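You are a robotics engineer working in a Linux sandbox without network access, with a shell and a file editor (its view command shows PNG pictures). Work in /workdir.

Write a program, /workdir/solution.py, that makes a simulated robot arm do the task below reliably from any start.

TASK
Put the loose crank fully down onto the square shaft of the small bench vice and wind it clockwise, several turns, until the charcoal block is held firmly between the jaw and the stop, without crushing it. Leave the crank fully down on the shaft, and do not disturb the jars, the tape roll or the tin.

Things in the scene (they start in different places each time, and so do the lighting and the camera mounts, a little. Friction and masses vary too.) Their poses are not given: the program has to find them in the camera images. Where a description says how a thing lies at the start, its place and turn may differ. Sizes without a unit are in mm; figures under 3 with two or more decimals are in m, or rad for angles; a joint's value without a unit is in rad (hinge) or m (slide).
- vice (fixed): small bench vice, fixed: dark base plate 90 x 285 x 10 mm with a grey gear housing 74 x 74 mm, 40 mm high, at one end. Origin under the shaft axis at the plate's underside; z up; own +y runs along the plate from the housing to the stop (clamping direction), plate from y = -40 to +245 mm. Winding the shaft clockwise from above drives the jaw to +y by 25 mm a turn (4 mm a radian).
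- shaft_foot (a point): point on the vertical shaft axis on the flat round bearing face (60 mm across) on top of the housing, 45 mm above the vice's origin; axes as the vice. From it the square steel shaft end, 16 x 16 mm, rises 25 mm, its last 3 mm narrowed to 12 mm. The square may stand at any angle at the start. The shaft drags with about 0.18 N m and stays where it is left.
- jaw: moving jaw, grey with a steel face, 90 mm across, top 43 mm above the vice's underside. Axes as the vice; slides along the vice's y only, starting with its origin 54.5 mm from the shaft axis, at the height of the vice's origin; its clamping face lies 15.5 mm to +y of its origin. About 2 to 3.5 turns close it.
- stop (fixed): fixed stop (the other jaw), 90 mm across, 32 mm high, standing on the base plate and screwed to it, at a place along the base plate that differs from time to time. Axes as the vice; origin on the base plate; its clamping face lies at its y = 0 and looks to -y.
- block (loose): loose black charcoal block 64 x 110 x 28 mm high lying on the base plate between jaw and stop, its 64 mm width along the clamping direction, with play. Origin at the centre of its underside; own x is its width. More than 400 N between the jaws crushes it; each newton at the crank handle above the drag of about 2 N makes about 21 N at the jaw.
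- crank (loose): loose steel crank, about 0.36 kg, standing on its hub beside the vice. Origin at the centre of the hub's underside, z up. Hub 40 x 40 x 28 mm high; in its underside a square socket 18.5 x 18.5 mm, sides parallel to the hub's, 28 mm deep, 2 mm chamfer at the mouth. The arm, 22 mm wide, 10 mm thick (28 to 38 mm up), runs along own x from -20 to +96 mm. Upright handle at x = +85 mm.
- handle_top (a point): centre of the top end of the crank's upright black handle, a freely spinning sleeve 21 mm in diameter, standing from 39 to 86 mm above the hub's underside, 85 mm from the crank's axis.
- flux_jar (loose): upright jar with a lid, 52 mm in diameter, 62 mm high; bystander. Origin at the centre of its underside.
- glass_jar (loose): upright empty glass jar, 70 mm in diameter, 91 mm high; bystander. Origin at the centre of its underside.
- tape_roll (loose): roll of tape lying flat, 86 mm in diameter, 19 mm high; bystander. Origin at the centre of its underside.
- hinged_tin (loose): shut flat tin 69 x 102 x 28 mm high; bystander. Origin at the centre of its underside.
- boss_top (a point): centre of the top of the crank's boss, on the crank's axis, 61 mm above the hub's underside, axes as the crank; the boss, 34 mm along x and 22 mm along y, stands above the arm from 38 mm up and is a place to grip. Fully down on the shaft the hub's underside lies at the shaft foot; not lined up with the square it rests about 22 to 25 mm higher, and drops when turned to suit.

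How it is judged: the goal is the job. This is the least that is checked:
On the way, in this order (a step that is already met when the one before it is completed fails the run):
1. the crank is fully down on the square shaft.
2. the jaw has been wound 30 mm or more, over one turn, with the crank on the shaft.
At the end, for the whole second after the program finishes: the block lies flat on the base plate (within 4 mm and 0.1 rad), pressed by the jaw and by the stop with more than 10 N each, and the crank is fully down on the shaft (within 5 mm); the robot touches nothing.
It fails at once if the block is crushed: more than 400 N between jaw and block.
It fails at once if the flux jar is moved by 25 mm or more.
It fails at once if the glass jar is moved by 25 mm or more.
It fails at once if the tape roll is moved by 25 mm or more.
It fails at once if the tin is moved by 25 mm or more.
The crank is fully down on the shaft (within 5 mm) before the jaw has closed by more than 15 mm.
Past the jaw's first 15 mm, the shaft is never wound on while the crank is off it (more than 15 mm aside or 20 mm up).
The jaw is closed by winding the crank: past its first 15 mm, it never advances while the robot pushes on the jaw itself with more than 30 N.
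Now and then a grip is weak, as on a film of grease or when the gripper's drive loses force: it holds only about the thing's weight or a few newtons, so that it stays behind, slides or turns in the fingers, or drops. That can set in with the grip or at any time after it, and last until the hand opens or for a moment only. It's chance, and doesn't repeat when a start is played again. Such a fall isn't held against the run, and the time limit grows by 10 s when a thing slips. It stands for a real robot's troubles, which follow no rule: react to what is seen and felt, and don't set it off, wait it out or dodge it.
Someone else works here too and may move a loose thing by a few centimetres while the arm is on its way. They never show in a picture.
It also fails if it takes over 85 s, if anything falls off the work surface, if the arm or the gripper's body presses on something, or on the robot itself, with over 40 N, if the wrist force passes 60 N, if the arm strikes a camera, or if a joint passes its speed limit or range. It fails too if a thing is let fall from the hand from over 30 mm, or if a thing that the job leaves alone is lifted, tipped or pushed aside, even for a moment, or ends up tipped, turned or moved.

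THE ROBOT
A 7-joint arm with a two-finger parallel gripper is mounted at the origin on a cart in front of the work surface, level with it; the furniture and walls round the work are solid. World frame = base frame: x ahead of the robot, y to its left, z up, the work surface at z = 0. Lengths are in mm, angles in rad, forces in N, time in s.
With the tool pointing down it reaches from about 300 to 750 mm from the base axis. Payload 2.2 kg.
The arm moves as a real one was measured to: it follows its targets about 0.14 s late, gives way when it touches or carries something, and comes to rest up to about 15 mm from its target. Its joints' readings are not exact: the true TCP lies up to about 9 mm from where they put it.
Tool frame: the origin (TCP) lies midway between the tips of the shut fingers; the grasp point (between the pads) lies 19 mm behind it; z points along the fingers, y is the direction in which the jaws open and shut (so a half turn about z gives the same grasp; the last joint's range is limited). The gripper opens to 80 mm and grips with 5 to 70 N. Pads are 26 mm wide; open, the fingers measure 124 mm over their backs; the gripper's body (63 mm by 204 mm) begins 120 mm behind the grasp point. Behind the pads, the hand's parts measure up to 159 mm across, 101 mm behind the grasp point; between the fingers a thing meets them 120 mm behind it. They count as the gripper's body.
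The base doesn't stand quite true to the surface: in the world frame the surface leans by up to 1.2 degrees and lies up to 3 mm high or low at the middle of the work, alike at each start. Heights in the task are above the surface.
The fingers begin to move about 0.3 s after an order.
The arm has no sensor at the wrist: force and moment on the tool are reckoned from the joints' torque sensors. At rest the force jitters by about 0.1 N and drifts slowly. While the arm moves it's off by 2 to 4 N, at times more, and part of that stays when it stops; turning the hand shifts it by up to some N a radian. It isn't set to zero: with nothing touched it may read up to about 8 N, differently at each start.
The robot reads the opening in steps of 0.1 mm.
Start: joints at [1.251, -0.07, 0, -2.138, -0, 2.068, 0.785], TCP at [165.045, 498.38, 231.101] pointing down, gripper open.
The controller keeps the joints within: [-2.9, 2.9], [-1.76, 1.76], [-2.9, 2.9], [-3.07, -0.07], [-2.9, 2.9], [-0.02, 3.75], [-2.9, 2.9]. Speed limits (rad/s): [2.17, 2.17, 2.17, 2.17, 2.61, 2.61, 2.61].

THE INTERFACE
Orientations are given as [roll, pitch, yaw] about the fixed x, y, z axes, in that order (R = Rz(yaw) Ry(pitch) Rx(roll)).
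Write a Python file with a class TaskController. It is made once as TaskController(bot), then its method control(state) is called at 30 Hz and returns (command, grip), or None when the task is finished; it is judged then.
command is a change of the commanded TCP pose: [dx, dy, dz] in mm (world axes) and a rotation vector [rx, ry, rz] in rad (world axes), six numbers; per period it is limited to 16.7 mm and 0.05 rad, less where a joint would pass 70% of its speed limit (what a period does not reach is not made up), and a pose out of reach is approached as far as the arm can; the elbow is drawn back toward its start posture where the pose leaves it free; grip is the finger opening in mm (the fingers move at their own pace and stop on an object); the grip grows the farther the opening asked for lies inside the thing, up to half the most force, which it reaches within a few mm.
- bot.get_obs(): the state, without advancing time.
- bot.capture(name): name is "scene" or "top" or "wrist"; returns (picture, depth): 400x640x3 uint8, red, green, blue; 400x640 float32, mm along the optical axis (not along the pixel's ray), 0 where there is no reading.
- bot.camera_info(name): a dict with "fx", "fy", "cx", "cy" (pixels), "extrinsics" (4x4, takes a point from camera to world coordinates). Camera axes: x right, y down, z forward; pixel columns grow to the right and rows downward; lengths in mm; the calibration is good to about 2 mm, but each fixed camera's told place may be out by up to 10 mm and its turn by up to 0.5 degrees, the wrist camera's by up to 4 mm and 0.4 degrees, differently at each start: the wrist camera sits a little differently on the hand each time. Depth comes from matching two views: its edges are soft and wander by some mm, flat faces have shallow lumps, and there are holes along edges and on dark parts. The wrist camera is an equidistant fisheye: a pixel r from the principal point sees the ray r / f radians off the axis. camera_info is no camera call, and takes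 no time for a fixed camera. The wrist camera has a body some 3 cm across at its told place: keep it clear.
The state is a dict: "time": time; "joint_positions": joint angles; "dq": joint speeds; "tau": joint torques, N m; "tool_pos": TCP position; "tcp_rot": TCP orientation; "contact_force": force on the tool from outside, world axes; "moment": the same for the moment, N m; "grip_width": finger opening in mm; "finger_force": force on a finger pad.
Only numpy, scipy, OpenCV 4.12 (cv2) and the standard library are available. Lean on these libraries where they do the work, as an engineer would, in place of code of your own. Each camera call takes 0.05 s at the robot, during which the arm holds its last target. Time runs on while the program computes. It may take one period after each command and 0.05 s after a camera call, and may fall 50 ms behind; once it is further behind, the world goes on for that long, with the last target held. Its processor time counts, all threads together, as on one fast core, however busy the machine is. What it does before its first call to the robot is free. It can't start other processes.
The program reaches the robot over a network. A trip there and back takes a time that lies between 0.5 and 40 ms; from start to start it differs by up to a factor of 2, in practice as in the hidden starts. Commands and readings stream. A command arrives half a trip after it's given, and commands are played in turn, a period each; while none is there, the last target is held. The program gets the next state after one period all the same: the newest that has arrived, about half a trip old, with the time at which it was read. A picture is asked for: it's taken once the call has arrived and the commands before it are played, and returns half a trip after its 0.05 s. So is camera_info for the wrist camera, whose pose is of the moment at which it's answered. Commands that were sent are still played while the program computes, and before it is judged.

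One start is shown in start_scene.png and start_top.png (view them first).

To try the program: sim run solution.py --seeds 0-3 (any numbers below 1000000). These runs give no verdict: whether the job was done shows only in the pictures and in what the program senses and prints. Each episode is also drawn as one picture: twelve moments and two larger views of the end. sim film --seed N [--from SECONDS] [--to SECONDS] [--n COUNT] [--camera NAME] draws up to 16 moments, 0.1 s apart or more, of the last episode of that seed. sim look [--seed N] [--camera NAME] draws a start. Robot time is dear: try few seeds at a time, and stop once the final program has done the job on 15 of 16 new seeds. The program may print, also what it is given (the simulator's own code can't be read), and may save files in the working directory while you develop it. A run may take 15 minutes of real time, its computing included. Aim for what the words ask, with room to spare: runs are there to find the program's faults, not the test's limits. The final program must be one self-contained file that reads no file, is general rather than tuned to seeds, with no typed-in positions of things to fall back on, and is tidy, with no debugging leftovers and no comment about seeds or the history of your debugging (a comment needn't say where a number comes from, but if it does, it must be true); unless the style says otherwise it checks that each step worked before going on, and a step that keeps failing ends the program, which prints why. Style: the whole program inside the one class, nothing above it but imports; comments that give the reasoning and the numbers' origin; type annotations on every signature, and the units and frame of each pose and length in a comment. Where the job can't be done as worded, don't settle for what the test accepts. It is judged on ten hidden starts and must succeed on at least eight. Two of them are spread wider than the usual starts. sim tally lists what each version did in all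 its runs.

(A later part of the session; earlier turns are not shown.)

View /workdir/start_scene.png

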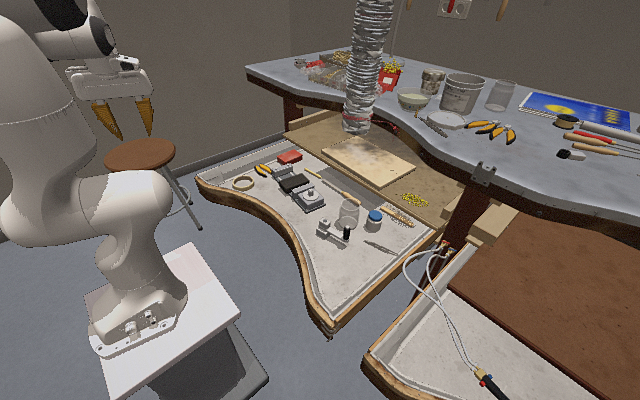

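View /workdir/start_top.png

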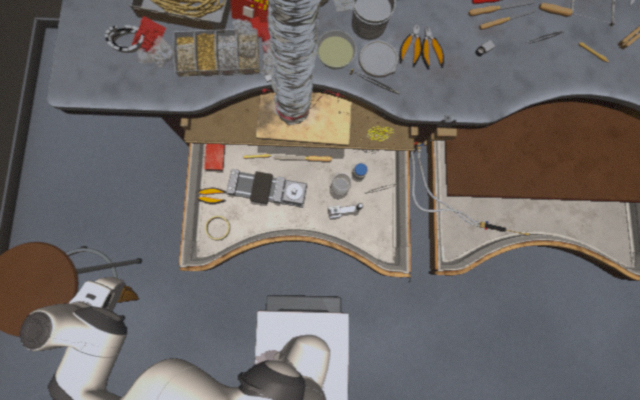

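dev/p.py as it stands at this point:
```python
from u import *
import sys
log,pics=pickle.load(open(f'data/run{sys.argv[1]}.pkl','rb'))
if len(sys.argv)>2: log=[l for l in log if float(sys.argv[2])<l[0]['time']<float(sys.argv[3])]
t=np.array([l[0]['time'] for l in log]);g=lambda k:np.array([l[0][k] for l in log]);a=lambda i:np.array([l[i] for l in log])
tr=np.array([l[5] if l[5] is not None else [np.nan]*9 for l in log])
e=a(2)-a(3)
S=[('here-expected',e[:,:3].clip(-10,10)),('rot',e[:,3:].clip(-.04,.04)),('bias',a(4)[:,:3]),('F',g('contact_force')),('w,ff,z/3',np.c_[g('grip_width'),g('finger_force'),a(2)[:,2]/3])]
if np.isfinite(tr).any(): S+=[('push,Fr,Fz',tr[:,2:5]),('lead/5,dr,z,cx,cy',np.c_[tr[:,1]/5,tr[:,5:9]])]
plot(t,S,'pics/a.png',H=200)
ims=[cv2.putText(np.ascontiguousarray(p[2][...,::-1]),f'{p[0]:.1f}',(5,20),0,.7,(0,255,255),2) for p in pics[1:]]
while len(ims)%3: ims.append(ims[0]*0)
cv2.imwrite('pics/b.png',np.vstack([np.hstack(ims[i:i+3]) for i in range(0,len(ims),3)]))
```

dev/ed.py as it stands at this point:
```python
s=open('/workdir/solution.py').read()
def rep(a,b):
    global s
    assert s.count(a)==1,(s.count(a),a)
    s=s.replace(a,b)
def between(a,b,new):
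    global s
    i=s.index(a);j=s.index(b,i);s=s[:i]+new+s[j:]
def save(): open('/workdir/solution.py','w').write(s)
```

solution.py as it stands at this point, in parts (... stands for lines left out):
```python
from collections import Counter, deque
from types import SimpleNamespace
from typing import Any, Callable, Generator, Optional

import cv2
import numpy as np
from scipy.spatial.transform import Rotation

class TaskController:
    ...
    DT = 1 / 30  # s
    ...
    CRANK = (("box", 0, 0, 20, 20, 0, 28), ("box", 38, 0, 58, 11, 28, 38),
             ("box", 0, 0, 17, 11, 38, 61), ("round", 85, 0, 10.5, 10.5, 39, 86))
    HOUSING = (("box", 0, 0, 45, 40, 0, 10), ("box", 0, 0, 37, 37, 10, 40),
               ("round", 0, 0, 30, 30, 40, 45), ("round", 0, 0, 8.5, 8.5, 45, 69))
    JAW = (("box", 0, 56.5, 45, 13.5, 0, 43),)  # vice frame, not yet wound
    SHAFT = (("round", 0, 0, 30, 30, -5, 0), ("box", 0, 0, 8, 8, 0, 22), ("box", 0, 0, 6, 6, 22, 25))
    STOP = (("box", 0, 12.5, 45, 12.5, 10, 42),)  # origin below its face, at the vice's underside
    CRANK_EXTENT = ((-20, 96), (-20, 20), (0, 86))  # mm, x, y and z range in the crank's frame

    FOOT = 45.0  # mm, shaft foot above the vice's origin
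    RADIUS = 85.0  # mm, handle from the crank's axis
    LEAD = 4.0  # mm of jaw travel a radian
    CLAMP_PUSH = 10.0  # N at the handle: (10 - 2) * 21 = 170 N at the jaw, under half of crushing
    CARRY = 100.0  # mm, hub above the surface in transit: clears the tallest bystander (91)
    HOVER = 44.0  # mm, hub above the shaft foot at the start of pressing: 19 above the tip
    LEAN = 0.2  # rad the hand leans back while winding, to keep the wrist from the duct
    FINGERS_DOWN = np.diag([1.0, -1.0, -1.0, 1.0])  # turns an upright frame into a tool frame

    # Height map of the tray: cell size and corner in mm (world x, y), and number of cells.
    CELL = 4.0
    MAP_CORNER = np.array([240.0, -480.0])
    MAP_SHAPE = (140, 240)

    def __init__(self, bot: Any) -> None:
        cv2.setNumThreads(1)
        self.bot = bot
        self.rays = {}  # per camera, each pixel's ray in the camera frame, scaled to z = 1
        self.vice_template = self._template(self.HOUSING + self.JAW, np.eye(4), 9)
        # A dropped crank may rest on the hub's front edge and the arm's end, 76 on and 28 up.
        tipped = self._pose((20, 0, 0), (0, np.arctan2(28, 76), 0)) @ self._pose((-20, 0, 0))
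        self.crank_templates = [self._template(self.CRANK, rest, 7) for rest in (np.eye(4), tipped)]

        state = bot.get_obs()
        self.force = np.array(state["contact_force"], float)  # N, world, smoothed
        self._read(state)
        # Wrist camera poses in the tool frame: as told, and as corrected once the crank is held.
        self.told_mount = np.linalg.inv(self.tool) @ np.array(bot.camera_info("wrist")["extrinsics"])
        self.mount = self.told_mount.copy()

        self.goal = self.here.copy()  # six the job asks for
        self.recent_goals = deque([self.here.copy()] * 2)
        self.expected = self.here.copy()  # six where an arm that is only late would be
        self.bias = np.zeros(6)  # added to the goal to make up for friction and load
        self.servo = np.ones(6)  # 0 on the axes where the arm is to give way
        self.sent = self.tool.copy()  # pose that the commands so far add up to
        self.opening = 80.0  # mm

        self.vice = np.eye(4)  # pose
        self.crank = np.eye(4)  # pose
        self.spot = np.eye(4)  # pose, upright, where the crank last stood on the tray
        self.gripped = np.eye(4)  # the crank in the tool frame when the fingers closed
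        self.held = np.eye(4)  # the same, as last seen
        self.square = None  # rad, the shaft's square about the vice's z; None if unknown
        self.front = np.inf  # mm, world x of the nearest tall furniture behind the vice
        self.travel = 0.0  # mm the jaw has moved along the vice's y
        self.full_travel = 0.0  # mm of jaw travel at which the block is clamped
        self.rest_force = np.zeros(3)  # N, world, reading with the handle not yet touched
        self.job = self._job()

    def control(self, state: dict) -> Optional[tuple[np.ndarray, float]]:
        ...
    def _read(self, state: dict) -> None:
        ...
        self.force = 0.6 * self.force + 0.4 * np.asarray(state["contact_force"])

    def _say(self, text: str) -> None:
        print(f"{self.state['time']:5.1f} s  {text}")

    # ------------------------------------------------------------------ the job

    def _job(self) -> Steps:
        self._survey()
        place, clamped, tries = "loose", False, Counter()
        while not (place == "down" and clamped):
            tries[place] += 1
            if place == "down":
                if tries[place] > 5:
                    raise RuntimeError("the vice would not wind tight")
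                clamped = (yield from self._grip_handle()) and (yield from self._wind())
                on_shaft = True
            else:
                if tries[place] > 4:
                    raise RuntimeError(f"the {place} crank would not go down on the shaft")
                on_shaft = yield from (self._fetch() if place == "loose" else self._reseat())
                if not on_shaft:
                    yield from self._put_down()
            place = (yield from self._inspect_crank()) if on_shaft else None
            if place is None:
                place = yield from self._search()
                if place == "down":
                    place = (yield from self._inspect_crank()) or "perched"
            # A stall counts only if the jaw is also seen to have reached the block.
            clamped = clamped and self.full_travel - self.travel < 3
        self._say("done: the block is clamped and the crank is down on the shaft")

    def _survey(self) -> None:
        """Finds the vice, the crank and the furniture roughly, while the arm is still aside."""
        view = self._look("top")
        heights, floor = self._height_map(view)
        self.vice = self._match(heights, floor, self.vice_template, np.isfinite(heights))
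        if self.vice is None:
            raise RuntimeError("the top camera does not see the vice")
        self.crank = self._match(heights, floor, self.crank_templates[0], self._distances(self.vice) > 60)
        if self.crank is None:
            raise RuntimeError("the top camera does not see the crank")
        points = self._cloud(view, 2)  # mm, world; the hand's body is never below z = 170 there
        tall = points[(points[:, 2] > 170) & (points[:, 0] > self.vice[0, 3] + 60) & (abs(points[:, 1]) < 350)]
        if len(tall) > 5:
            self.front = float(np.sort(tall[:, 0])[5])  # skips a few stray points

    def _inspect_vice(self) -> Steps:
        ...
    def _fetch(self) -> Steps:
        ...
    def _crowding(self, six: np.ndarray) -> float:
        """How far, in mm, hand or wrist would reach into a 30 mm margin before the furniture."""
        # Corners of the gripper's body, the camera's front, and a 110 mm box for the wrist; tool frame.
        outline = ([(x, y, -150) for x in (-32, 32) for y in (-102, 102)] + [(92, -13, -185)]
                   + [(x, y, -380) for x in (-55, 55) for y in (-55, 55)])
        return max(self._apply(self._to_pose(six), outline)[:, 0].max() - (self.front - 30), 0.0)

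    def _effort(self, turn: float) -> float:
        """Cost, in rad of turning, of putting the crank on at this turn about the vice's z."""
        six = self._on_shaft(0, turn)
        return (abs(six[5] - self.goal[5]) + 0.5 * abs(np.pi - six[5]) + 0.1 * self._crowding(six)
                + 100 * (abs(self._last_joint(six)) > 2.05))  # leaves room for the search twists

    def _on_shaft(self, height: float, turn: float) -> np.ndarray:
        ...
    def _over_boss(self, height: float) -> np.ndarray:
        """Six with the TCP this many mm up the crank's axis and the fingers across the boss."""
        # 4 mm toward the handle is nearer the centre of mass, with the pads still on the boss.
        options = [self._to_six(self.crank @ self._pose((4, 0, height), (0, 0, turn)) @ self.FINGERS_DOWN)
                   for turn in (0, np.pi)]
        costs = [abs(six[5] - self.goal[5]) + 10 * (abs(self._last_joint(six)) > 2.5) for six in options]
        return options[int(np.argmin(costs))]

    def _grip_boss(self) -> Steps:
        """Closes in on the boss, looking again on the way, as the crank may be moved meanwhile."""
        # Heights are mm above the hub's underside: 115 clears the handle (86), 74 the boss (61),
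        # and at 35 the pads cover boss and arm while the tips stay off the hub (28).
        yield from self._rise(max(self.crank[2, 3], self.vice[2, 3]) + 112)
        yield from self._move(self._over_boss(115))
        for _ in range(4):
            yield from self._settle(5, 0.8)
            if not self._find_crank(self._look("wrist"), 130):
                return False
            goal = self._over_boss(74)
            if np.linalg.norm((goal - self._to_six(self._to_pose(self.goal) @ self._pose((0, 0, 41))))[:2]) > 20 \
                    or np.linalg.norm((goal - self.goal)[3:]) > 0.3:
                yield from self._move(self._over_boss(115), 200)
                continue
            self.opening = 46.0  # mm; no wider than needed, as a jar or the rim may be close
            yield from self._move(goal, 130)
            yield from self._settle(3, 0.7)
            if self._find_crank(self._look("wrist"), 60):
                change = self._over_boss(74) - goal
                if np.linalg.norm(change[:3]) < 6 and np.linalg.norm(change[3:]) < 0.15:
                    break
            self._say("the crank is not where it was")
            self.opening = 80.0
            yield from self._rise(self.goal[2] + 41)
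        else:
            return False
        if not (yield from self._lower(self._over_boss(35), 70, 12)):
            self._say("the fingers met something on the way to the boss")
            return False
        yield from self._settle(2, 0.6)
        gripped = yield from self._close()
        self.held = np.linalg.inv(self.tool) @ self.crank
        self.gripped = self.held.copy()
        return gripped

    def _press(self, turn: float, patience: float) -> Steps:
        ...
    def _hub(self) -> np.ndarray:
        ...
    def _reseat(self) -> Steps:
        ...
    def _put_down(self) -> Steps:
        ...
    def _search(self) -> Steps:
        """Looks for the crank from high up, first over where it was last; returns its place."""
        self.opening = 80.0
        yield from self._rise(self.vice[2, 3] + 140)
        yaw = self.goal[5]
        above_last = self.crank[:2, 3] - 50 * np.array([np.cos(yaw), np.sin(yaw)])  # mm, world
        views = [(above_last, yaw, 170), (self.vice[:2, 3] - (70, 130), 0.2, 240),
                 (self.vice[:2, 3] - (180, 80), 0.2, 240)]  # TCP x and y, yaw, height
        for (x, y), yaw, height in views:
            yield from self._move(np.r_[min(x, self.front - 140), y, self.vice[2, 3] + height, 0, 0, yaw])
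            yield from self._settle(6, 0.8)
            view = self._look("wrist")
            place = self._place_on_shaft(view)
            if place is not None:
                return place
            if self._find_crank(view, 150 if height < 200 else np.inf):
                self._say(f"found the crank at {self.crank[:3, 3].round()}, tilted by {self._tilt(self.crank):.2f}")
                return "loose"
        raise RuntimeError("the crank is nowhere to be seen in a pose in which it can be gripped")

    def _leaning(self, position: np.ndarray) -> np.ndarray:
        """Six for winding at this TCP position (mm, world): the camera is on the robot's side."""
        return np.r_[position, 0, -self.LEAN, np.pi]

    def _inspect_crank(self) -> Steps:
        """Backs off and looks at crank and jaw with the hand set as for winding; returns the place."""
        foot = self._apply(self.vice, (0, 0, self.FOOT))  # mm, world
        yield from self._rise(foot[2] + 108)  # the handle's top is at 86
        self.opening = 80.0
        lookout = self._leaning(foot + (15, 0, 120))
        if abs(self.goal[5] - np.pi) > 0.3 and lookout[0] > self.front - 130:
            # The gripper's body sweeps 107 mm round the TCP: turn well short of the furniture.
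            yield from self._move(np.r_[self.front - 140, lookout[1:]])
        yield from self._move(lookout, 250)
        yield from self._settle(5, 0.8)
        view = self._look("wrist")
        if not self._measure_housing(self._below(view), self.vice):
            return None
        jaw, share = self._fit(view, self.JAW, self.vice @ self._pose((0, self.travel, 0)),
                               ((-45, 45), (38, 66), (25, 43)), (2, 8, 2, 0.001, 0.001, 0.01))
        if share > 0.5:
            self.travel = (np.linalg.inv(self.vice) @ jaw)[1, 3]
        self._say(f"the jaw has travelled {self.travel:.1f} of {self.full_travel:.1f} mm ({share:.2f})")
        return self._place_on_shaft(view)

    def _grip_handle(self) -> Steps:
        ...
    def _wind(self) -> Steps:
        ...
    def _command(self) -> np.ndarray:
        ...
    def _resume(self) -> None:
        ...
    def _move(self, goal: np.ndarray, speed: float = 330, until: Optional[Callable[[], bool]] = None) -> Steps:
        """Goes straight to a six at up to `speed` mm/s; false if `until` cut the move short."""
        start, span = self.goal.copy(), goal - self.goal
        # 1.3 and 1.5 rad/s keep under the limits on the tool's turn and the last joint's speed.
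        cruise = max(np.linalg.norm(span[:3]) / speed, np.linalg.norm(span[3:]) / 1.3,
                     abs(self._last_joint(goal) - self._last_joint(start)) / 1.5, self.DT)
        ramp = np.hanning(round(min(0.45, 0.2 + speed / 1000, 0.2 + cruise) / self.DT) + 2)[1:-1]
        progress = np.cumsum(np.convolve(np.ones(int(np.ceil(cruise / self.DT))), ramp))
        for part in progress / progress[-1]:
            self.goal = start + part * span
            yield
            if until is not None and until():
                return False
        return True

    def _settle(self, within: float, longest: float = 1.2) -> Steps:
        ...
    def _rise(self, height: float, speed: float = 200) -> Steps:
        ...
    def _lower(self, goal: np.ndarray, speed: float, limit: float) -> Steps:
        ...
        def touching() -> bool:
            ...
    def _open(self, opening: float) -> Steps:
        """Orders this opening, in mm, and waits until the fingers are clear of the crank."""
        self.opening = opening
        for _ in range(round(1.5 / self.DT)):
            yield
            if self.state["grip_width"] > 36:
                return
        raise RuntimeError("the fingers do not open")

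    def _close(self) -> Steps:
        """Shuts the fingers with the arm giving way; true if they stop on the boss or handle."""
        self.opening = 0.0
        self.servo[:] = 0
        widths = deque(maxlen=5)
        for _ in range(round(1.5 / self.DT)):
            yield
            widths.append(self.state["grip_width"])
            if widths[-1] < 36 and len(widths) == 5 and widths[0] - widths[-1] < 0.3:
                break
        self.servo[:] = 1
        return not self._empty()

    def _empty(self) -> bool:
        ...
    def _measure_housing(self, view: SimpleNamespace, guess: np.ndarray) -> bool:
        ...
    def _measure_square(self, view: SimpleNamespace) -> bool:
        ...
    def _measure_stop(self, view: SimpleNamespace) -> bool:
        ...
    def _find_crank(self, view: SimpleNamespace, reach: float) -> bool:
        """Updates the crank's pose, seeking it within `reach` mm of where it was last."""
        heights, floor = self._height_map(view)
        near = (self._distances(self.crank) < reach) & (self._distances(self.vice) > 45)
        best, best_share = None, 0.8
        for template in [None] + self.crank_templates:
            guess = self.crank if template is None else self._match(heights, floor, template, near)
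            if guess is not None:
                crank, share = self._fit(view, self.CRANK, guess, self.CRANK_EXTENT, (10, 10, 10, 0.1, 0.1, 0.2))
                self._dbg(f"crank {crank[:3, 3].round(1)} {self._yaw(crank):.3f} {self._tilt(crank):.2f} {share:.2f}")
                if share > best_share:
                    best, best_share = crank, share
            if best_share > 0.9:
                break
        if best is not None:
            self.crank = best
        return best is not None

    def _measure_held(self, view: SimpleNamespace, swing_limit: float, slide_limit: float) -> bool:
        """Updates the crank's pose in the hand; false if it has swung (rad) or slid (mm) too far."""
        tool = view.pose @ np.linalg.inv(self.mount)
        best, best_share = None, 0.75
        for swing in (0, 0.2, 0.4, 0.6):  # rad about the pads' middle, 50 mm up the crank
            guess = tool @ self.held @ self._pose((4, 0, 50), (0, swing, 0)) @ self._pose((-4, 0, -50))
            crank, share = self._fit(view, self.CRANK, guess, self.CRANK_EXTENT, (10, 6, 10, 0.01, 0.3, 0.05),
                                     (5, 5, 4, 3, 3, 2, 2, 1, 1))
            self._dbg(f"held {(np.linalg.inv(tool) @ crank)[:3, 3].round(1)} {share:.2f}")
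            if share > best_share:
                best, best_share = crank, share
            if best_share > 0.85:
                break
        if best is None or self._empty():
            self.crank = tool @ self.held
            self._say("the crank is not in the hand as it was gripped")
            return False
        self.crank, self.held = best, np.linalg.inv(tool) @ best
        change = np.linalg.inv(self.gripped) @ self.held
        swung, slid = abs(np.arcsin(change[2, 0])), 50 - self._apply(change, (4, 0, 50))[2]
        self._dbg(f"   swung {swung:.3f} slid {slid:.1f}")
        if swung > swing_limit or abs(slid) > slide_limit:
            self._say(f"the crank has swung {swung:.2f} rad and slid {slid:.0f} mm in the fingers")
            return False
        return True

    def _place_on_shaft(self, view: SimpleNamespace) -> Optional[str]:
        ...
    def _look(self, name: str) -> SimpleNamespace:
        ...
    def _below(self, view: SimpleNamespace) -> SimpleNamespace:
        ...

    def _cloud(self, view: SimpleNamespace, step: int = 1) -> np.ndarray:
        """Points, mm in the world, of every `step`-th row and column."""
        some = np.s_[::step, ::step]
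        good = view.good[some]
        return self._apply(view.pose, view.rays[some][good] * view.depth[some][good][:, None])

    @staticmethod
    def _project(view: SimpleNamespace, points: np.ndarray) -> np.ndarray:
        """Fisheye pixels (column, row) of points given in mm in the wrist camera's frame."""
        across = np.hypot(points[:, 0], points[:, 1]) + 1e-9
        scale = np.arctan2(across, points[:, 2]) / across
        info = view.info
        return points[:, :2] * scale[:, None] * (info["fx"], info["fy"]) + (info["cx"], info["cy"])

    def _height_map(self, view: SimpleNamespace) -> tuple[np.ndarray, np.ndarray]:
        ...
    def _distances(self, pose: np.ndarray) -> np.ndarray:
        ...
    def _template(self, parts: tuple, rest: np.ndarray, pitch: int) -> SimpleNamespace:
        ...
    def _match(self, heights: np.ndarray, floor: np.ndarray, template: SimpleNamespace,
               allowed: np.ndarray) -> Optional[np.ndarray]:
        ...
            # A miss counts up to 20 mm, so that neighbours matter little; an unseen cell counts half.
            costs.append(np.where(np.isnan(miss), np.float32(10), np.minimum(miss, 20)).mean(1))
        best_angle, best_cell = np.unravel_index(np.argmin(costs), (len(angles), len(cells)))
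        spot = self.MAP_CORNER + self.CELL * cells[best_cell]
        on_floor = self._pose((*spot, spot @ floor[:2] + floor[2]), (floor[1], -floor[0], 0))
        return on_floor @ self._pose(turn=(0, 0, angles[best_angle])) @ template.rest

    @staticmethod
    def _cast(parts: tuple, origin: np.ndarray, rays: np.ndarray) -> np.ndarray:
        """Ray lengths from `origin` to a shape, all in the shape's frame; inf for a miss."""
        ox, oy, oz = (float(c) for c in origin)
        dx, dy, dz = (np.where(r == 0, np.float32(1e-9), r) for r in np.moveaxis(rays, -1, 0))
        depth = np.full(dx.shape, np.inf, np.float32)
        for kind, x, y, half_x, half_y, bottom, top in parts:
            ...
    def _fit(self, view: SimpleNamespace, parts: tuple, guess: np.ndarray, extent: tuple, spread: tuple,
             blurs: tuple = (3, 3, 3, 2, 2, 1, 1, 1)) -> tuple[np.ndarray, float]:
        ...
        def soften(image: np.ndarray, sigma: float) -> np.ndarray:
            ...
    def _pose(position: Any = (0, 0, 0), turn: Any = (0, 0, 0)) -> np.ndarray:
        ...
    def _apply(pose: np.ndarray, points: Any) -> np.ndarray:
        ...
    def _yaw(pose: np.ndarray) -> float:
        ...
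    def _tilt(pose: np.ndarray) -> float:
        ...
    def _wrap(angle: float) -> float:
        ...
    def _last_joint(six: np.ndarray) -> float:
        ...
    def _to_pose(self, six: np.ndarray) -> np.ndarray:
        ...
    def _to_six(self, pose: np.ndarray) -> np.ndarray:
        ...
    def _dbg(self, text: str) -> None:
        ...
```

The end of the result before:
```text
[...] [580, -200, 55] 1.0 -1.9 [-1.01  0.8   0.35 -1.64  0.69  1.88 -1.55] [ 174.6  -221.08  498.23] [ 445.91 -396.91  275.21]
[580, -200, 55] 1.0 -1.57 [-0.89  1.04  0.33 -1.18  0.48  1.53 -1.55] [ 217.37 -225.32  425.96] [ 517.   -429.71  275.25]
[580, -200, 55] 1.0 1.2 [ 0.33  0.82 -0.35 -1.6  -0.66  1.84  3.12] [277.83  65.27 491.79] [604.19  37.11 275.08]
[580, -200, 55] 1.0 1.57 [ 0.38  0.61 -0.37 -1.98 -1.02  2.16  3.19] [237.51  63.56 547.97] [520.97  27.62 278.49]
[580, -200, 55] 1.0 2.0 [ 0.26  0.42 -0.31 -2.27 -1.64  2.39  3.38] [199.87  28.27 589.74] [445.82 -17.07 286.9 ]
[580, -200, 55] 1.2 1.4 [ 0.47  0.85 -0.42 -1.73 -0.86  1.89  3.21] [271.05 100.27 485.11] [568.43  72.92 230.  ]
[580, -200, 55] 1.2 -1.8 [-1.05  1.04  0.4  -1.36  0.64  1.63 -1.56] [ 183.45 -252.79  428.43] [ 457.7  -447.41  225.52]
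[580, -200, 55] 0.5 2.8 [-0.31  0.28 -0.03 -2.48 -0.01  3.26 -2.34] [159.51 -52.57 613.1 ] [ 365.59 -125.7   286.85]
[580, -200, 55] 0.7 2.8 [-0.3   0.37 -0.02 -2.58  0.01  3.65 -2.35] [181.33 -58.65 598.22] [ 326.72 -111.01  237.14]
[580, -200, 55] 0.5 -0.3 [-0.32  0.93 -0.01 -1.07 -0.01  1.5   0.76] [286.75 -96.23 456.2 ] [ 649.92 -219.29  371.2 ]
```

```bash
cd /workdir; sed -n '/^seed 18/,/^seed 19/p' out.txt | sed -n '4,50p'; python3 dev/p.py 21 22 33; cat > dev/e2.py <<'E'
from ed import *
rep("from types import","from itertools import product\nfrom types import")
between("        # A dropped crank may rest","        state = bot.get_obs()",'''        # A dropped crank may rest on the hub's front edge and the arm's end (76 on and 28 up), or
        # on either side, where the wrist camera saw it lie with the boss 0.2 rad down.
        rests = [np.eye(4), self._about((20, 0, 0), (0, np.arctan2(28, 76), 0))]
        rests += [self._pose((0, 0, 23), (side * (np.pi / 2 + 0.2), 0, 0)) @ self._pose((0, 0, -14)) for side in (1, -1)]
        self.crank_templates = [self._template(self.CRANK, rest, 7) for rest in rests]

''')
rep('''    LEAN = 0.2 ''','''    LEAN = 0.2 ''')
rep('''    FINGERS_DOWN =''','''    # Points on the outside of the half-open fingers, the gripper's body, the wrist camera and a
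    # box that stands in for the wrist; mm in the tool frame.
    HAND = np.array([*product((-13, 13), (-36, 36), (-12,)), *product((-15, 15), (-50, 50), (-45, -80)),
                     *product((-32, 32), np.linspace(-102, 102, 7), (-139, -180, -220)),
                     *product((60, 92), (-30, 5), (-170,)), *product((-55, 55), (-55, 55), (-280, -350))])
    FINGERS_DOWN =''')
rep('''        self.travel = 0.0 ''','''        self.obstacles = np.zeros(self.MAP_SHAPE)  # mm above the tray's floor, without the crank
        self.travel = 0.0 ''')
between("            if place == \"down\":\n                if tries","            place = (yield from self._inspect_crank()) if on_shaft",'''            if tries[place] > 5:
                raise RuntimeError("the vice would not wind tight" if place == "down"
                                   else f"the {place} crank could not be put down on the shaft")
            if place == "down":
                clamped = (yield from self._grip_handle()) and (yield from self._wind())
                on_shaft = True
            elif place == "fallen":
                yield from self._stand_up()
                on_shaft = False
            else:
                on_shaft = yield from (self._fetch() if place == "loose" else self._reseat())
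                if not on_shaft:
                    yield from self._put_down()
''')
rep('''    def _job(self) -> Steps:
''','''    def _job(self) -> Steps:
        """Acts on the crank's place: "loose" or "fallen" on the tray, "perched" or "down" on the shaft."""
''')
rep('''        points = self._cloud(view, 2)  # mm, world; the hand's''','''        for along in range(0, 100, 17):
            heights[self._distances(self.crank @ self._pose((along, 0, 0))) < 36 - along / 8] = 0
        # Unseen cells count as low clutter; everything is widened by 12 mm for the camera's error.
        self.obstacles = cv2.dilate(cv2.medianBlur(np.nan_to_num(heights, nan=20), 3), np.ones((7, 7), np.uint8))
        points = self._cloud(view, 2)  # mm, world; the hand's''')
between('''        # Corners of the gripper's body, the camera's front, and''','''    def _effort''','''        return max(self._apply(self._to_pose(six), self.HAND)[:, 0].max() - (self.front - 30), 0.0)

    def _clear(self, points: np.ndarray) -> np.ndarray:
        """Whether all of each set of points (..., n, 3; mm, world) miss the things on the tray."""
        cells = np.round((points[..., :2] - self.MAP_CORNER) / self.CELL).astype(int)
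        row, column = np.moveaxis(cells.clip(0, np.array(self.MAP_SHAPE) - 1), -1, 0)
        below = self.obstacles[row, column]  # up to 12 mm is floor, with the depth's lumps
        return ((below < 12) | (points[..., 2] - self.vice[2, 3] > below + 6)).all(-1)

''')
between('''        options = [self._to_six(self.crank @ self._pose((4, 0, height), (0, 0, turn))''','''    def _grip_boss''','''        # A tipped crank is gripped along its axis, or with an upright hand where room is short.
        options, costs = [], []
        for pitch, turn in product((0, np.arcsin(self.crank[2, 0])), (0, np.pi)):
            grip = self._pose((4, 0, height), (0, pitch, 0)) @ self._pose(turn=(0, 0, turn)) @ self.FINGERS_DOWN
            six = self._to_six(self.crank @ grip)
            options.append(six)
            costs.append(abs(six[5] - self.goal[5]) + abs(pitch) + 0.02 * self._crowding(six)
                         + 10 * (abs(self._last_joint(six)) > 2.5))
        return options[int(np.argmin(costs))]

''')
rep('''            if not self._find_crank(self._look("wrist"), 130):
                return False
            goal = self._over_boss(74)
            if np.linalg.norm((goal - self._to_six(self._to_pose(self.goal) @ self._pose((0, 0, 41))))[:2]) > 20 \\
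                    or np.linalg.norm((goal - self.goal)[3:]) > 0.3:
                yield from self._move(self._over_boss(115), 200)
                continue
''','''            if not self._find_crank(self._look("wrist"), 130) or self._tilt(self.crank) > 0.6:
                return False
            change = self._over_boss(115) - self.goal
            if np.linalg.norm(change[:2]) > 20 or np.linalg.norm(change[3:]) > 0.3:
                yield from self._move(self._over_boss(115), 200)
                continue
            goal = self._over_boss(74)
''')
rep('''            if self._find_crank(view, 150 if height < 200 else np.inf):''','''            if self._find_crank(view, 180 if height < 200 else np.inf):''')
rep('''                return "loose"
''','''                return "fallen" if self._tilt(self.crank) > 1.0 else "loose"
''')
rep('''    def _leaning(''','''    def _plan_stand_up(self) -> tuple[np.ndarray, np.ndarray]:
        """For a crank on its side: the tool's pose in the crank's frame, and a six to set it down at.

        The fingers take the boss by its ends, so that standing the crank up is a tilt of the hand
        about its closing direction. Most of that tilt comes last, when the yaw is free and the
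        hand can lean sideways, clear of both the robot and the furniture.
        """
        side = np.sign(self.crank[2, 1])  # which way of the crank's y is up
        # Set down on the hub's edge 0.3 rad short of upright, it falls the rest of the way.
        short = self._about((0, -20 * side, 0), (0.3 * side, 0, 0))
        footprint = np.array(list(product(range(-25, 106, 13), (-25, 0, 25), (0,))))  # mm, crank's frame
        shifts = np.array(list(product(range(-200, 201, 20), range(-200, 201, 20), (0,))))  # mm, world
        shifts = shifts[np.argsort(np.linalg.norm(shifts, axis=1))]
        origin = np.r_[self.crank[:2, 3], self.vice[2, 3]]  # mm, world
        shifts = shifts[abs(np.linalg.norm((origin + shifts)[:, :2], axis=1) - 540) < 90]  # in easy reach
        for slant, flip, swerve in product((1.3, 1.5, 1.7), (-1, 1), (0, -0.35, 0.35)):  # rad, sign, rad
            # At 55.5 mm up the 26 mm wide pads pass just above the crank's arm.
            grip = (self._pose((0, -3 * side, 55.5), (-side * slant, 0, 0))
                    @ self._pose(turn=(0, 0, flip * side * np.pi / 2)) @ self.FINGERS_DOWN)
            take = self._to_six(self.crank @ grip)
            if (abs(self._last_joint(take)) > 2.3 or self._crowding(take) > 15
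                    or not self._clear(self._apply(self.crank @ grip, self.HAND))):
                continue
            yaw = np.arctan2(origin[1], origin[0]) + (flip - side) * np.pi / 2 + swerve
            standing = self._pose(origin, (0, 0, yaw))
            hand = self._apply(standing @ short @ grip, self.HAND)
            free = self._clear(np.r_[hand, self._apply(standing, footprint)] + shifts[:, None])
            free &= hand[:, 0].max() + shifts[:, 0] < self.front - 30
            if free.any():
                return grip, self._to_six(self._pose(shifts[np.argmax(free)]) @ standing @ short @ grip)
        raise RuntimeError("the crank lies on its side, with no room for the hand to stand it up")

    def _stand_up(self) -> Steps:
        grip, put = self._plan_stand_up()
        high = self.vice[2, 3] + 155  # mm, world z of the TCP at which the crank clears everything
        self.opening = 58.0  # mm; the boss is 34 long
        for back in (120, 55):  # mm along the fingers
            yield from self._move(self._to_six(self.crank @ grip @ self._pose((0, 0, -back))), 150)
        yield from self._settle(3, 0.7)
        if not self._find_crank(self._look("wrist"), 60) or self._tilt(self.crank) < 1.0:
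            return
        take = self._to_six(self.crank @ grip)
        yield from self._move(self._to_six(self.crank @ grip @ self._pose((0, 0, -30))), 80)
        yield from self._settle(2, 0.6)
        yield from self._lower(take, 45, 10)
        yield from self._settle(2, 0.5)
        yield from self._close()
        if abs(self.state["grip_width"] - 33) < 8:
            yield from self._rise(high, 140)
            yield from self._move(np.r_[put[:2], high, put[3:]], 110)
            yield from self._move(put + (0, 0, 28, 0, 0, 0), 120)
            yield from self._lower(put - (0, 0, 15, 0, 0, 0), 40, 7)
            self.crank = self.tool @ np.linalg.inv(grip)
        yield from self._open(58)
        yield from self._rise(high, 120)
        yield from self._move(np.r_[self.goal[:3], 0, 0, self.goal[5]], 120)

    def _leaning(''')
rep('''        # 1.3 and 1.5 rad/s keep under the limits on the tool's turn and the last joint's speed.
        cruise = max(np.linalg.norm(span[:3]) / speed, np.linalg.norm(span[3:]) / 1.3,
''','''        # 1.3 and 1.5 rad/s keep under the limits on the tool's turn and the last joint's speed;
        # a slow move turns slowly too.
        cruise = max(np.linalg.norm(span[:3]) / speed, np.linalg.norm(span[3:]) / min(1.3, speed / 140),
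''')
rep('''if self.state["grip_width"] > 36:
                return''','''if self.state["grip_width"] > min(opening - 10, 48):
                return''')
rep('''        widths = deque(maxlen=5)
''','''        widths, start = deque(maxlen=5), self.state["grip_width"]
''')
rep("if widths[-1] < 36 and len","if widths[-1] < start - 5 and len")
rep('''        jaw, share = self._fit(view, self.JAW,''','''        jaw, share = self._fit(self._below(view), self.JAW,''')
rep('''        best, best_share = None, 0.8
''','''        best, best_share = None, 0.84  # a stretch of the tray's rim has reached 0.8
''')
rep('''guess = tool @ self.held @ self._pose((4, 0, 50), (0, swing, 0)) @ self._pose((-4, 0, -50))''','''guess = tool @ self.held @ self._about((4, 0, 50), (0, swing, 0))''')
rep('''    @staticmethod
    def _apply(''','''    def _about(self, pivot: tuple, turn: tuple) -> np.ndarray:
        """Pose that turns by a rotation vector in rad about a point given in mm."""
        return self._pose(pivot, turn) @ self._pose(np.negative(pivot))

    @staticmethod
    def _apply(''')
save()
E
python3 dev/e2.py
```

View /workdir/pics/a.png

```text
      3.4 s        housing [597.1 -46.9   6.7] -0.133 0.93
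      3.4 s        square -0.616 twist -0.061 0.99
      3.4 s        stop 0.95
      3.4 s  shaft at [597. -47.], 71.9 mm to close
      6.0 s        crank [ 516.4 -288.   -21.7] 0.456 0.13 0.30
      6.0 s        crank [ 541.9 -289.2    8.5] 0.481 0.02 0.91
      7.0 s        crank [ 541.8 -290.2    8.6] 0.483 0.02 0.93
      8.4 s        crank [ 541.1 -289.8    8.9] 0.478 0.02 0.92
     11.3 s        held [-3.7 -1.1 34.1] 0.87
     11.3 s           swung 0.005 slid -0.2
     12.9 s  the crank slipped out of the fingers
    dropped at 12.9 [ 564. -209.  103.]
     15.0 s        crank [ 562.2 -214.8    6.6] 0.671 0.07 0.22
     15.0 s        crank [ 590.4 -176.    13.4] 0.753 0.37 1.00
     15.0 s  found the crank at [ 590. -176.   13.], tilted by 0.37
     16.9 s        crank [ 592.2 -176.4   15.3] 0.758 0.36 0.94
     18.2 s        crank [ 592.8 -174.3   15.5] 0.759 0.36 0.93
     20.9 s        held [-4.6  0.2 35.3] 0.87
     20.9 s           swung 0.001 slid -0.1
     23.6 s        held [-4.5  0.1 35.3] 0.88
     23.6 s           swung 0.003 slid -0.1
     23.6 s        housing [598.  -49.6   6.4] -0.129 0.88
     27.5 s        held [-3.5  0.3 35.3] 0.88
     27.5 s           swung 0.018 slid -0.1
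     27.5 s  pressed the hub to 13.9 mm above the foot, held up for 1.5 s
     28.5 s        held [-4.3  0.1 35.4] 0.88
     28.5 s           swung 0.003 slid -0.0
     28.5 s        housing [598.3 -49.8   6.7] -0.126 0.87
     31.4 s  pressed the hub to 0.5 mm above the foot, held up for 0.0 s
     35.0 s        housing [600.6 -48.1   6.7] -0.139 0.99
     35.0 s  the jaw has travelled -0.1 of 71.9 mm (0.80)
     35.0 s        on shaft [0.6 0.2 0.3] 0.959 0.01 0.98
     35.0 s  the crank is on the shaft, 0.3 mm above the foot
    log 21
seed 19: ran (42.37 s, 2.92 s of it while the program computed)
seed 18 drawn, picture: /workdir/pics/film_33_18.png
seed 19 drawn, picture: /workdir/pics/film_33_19.png
```

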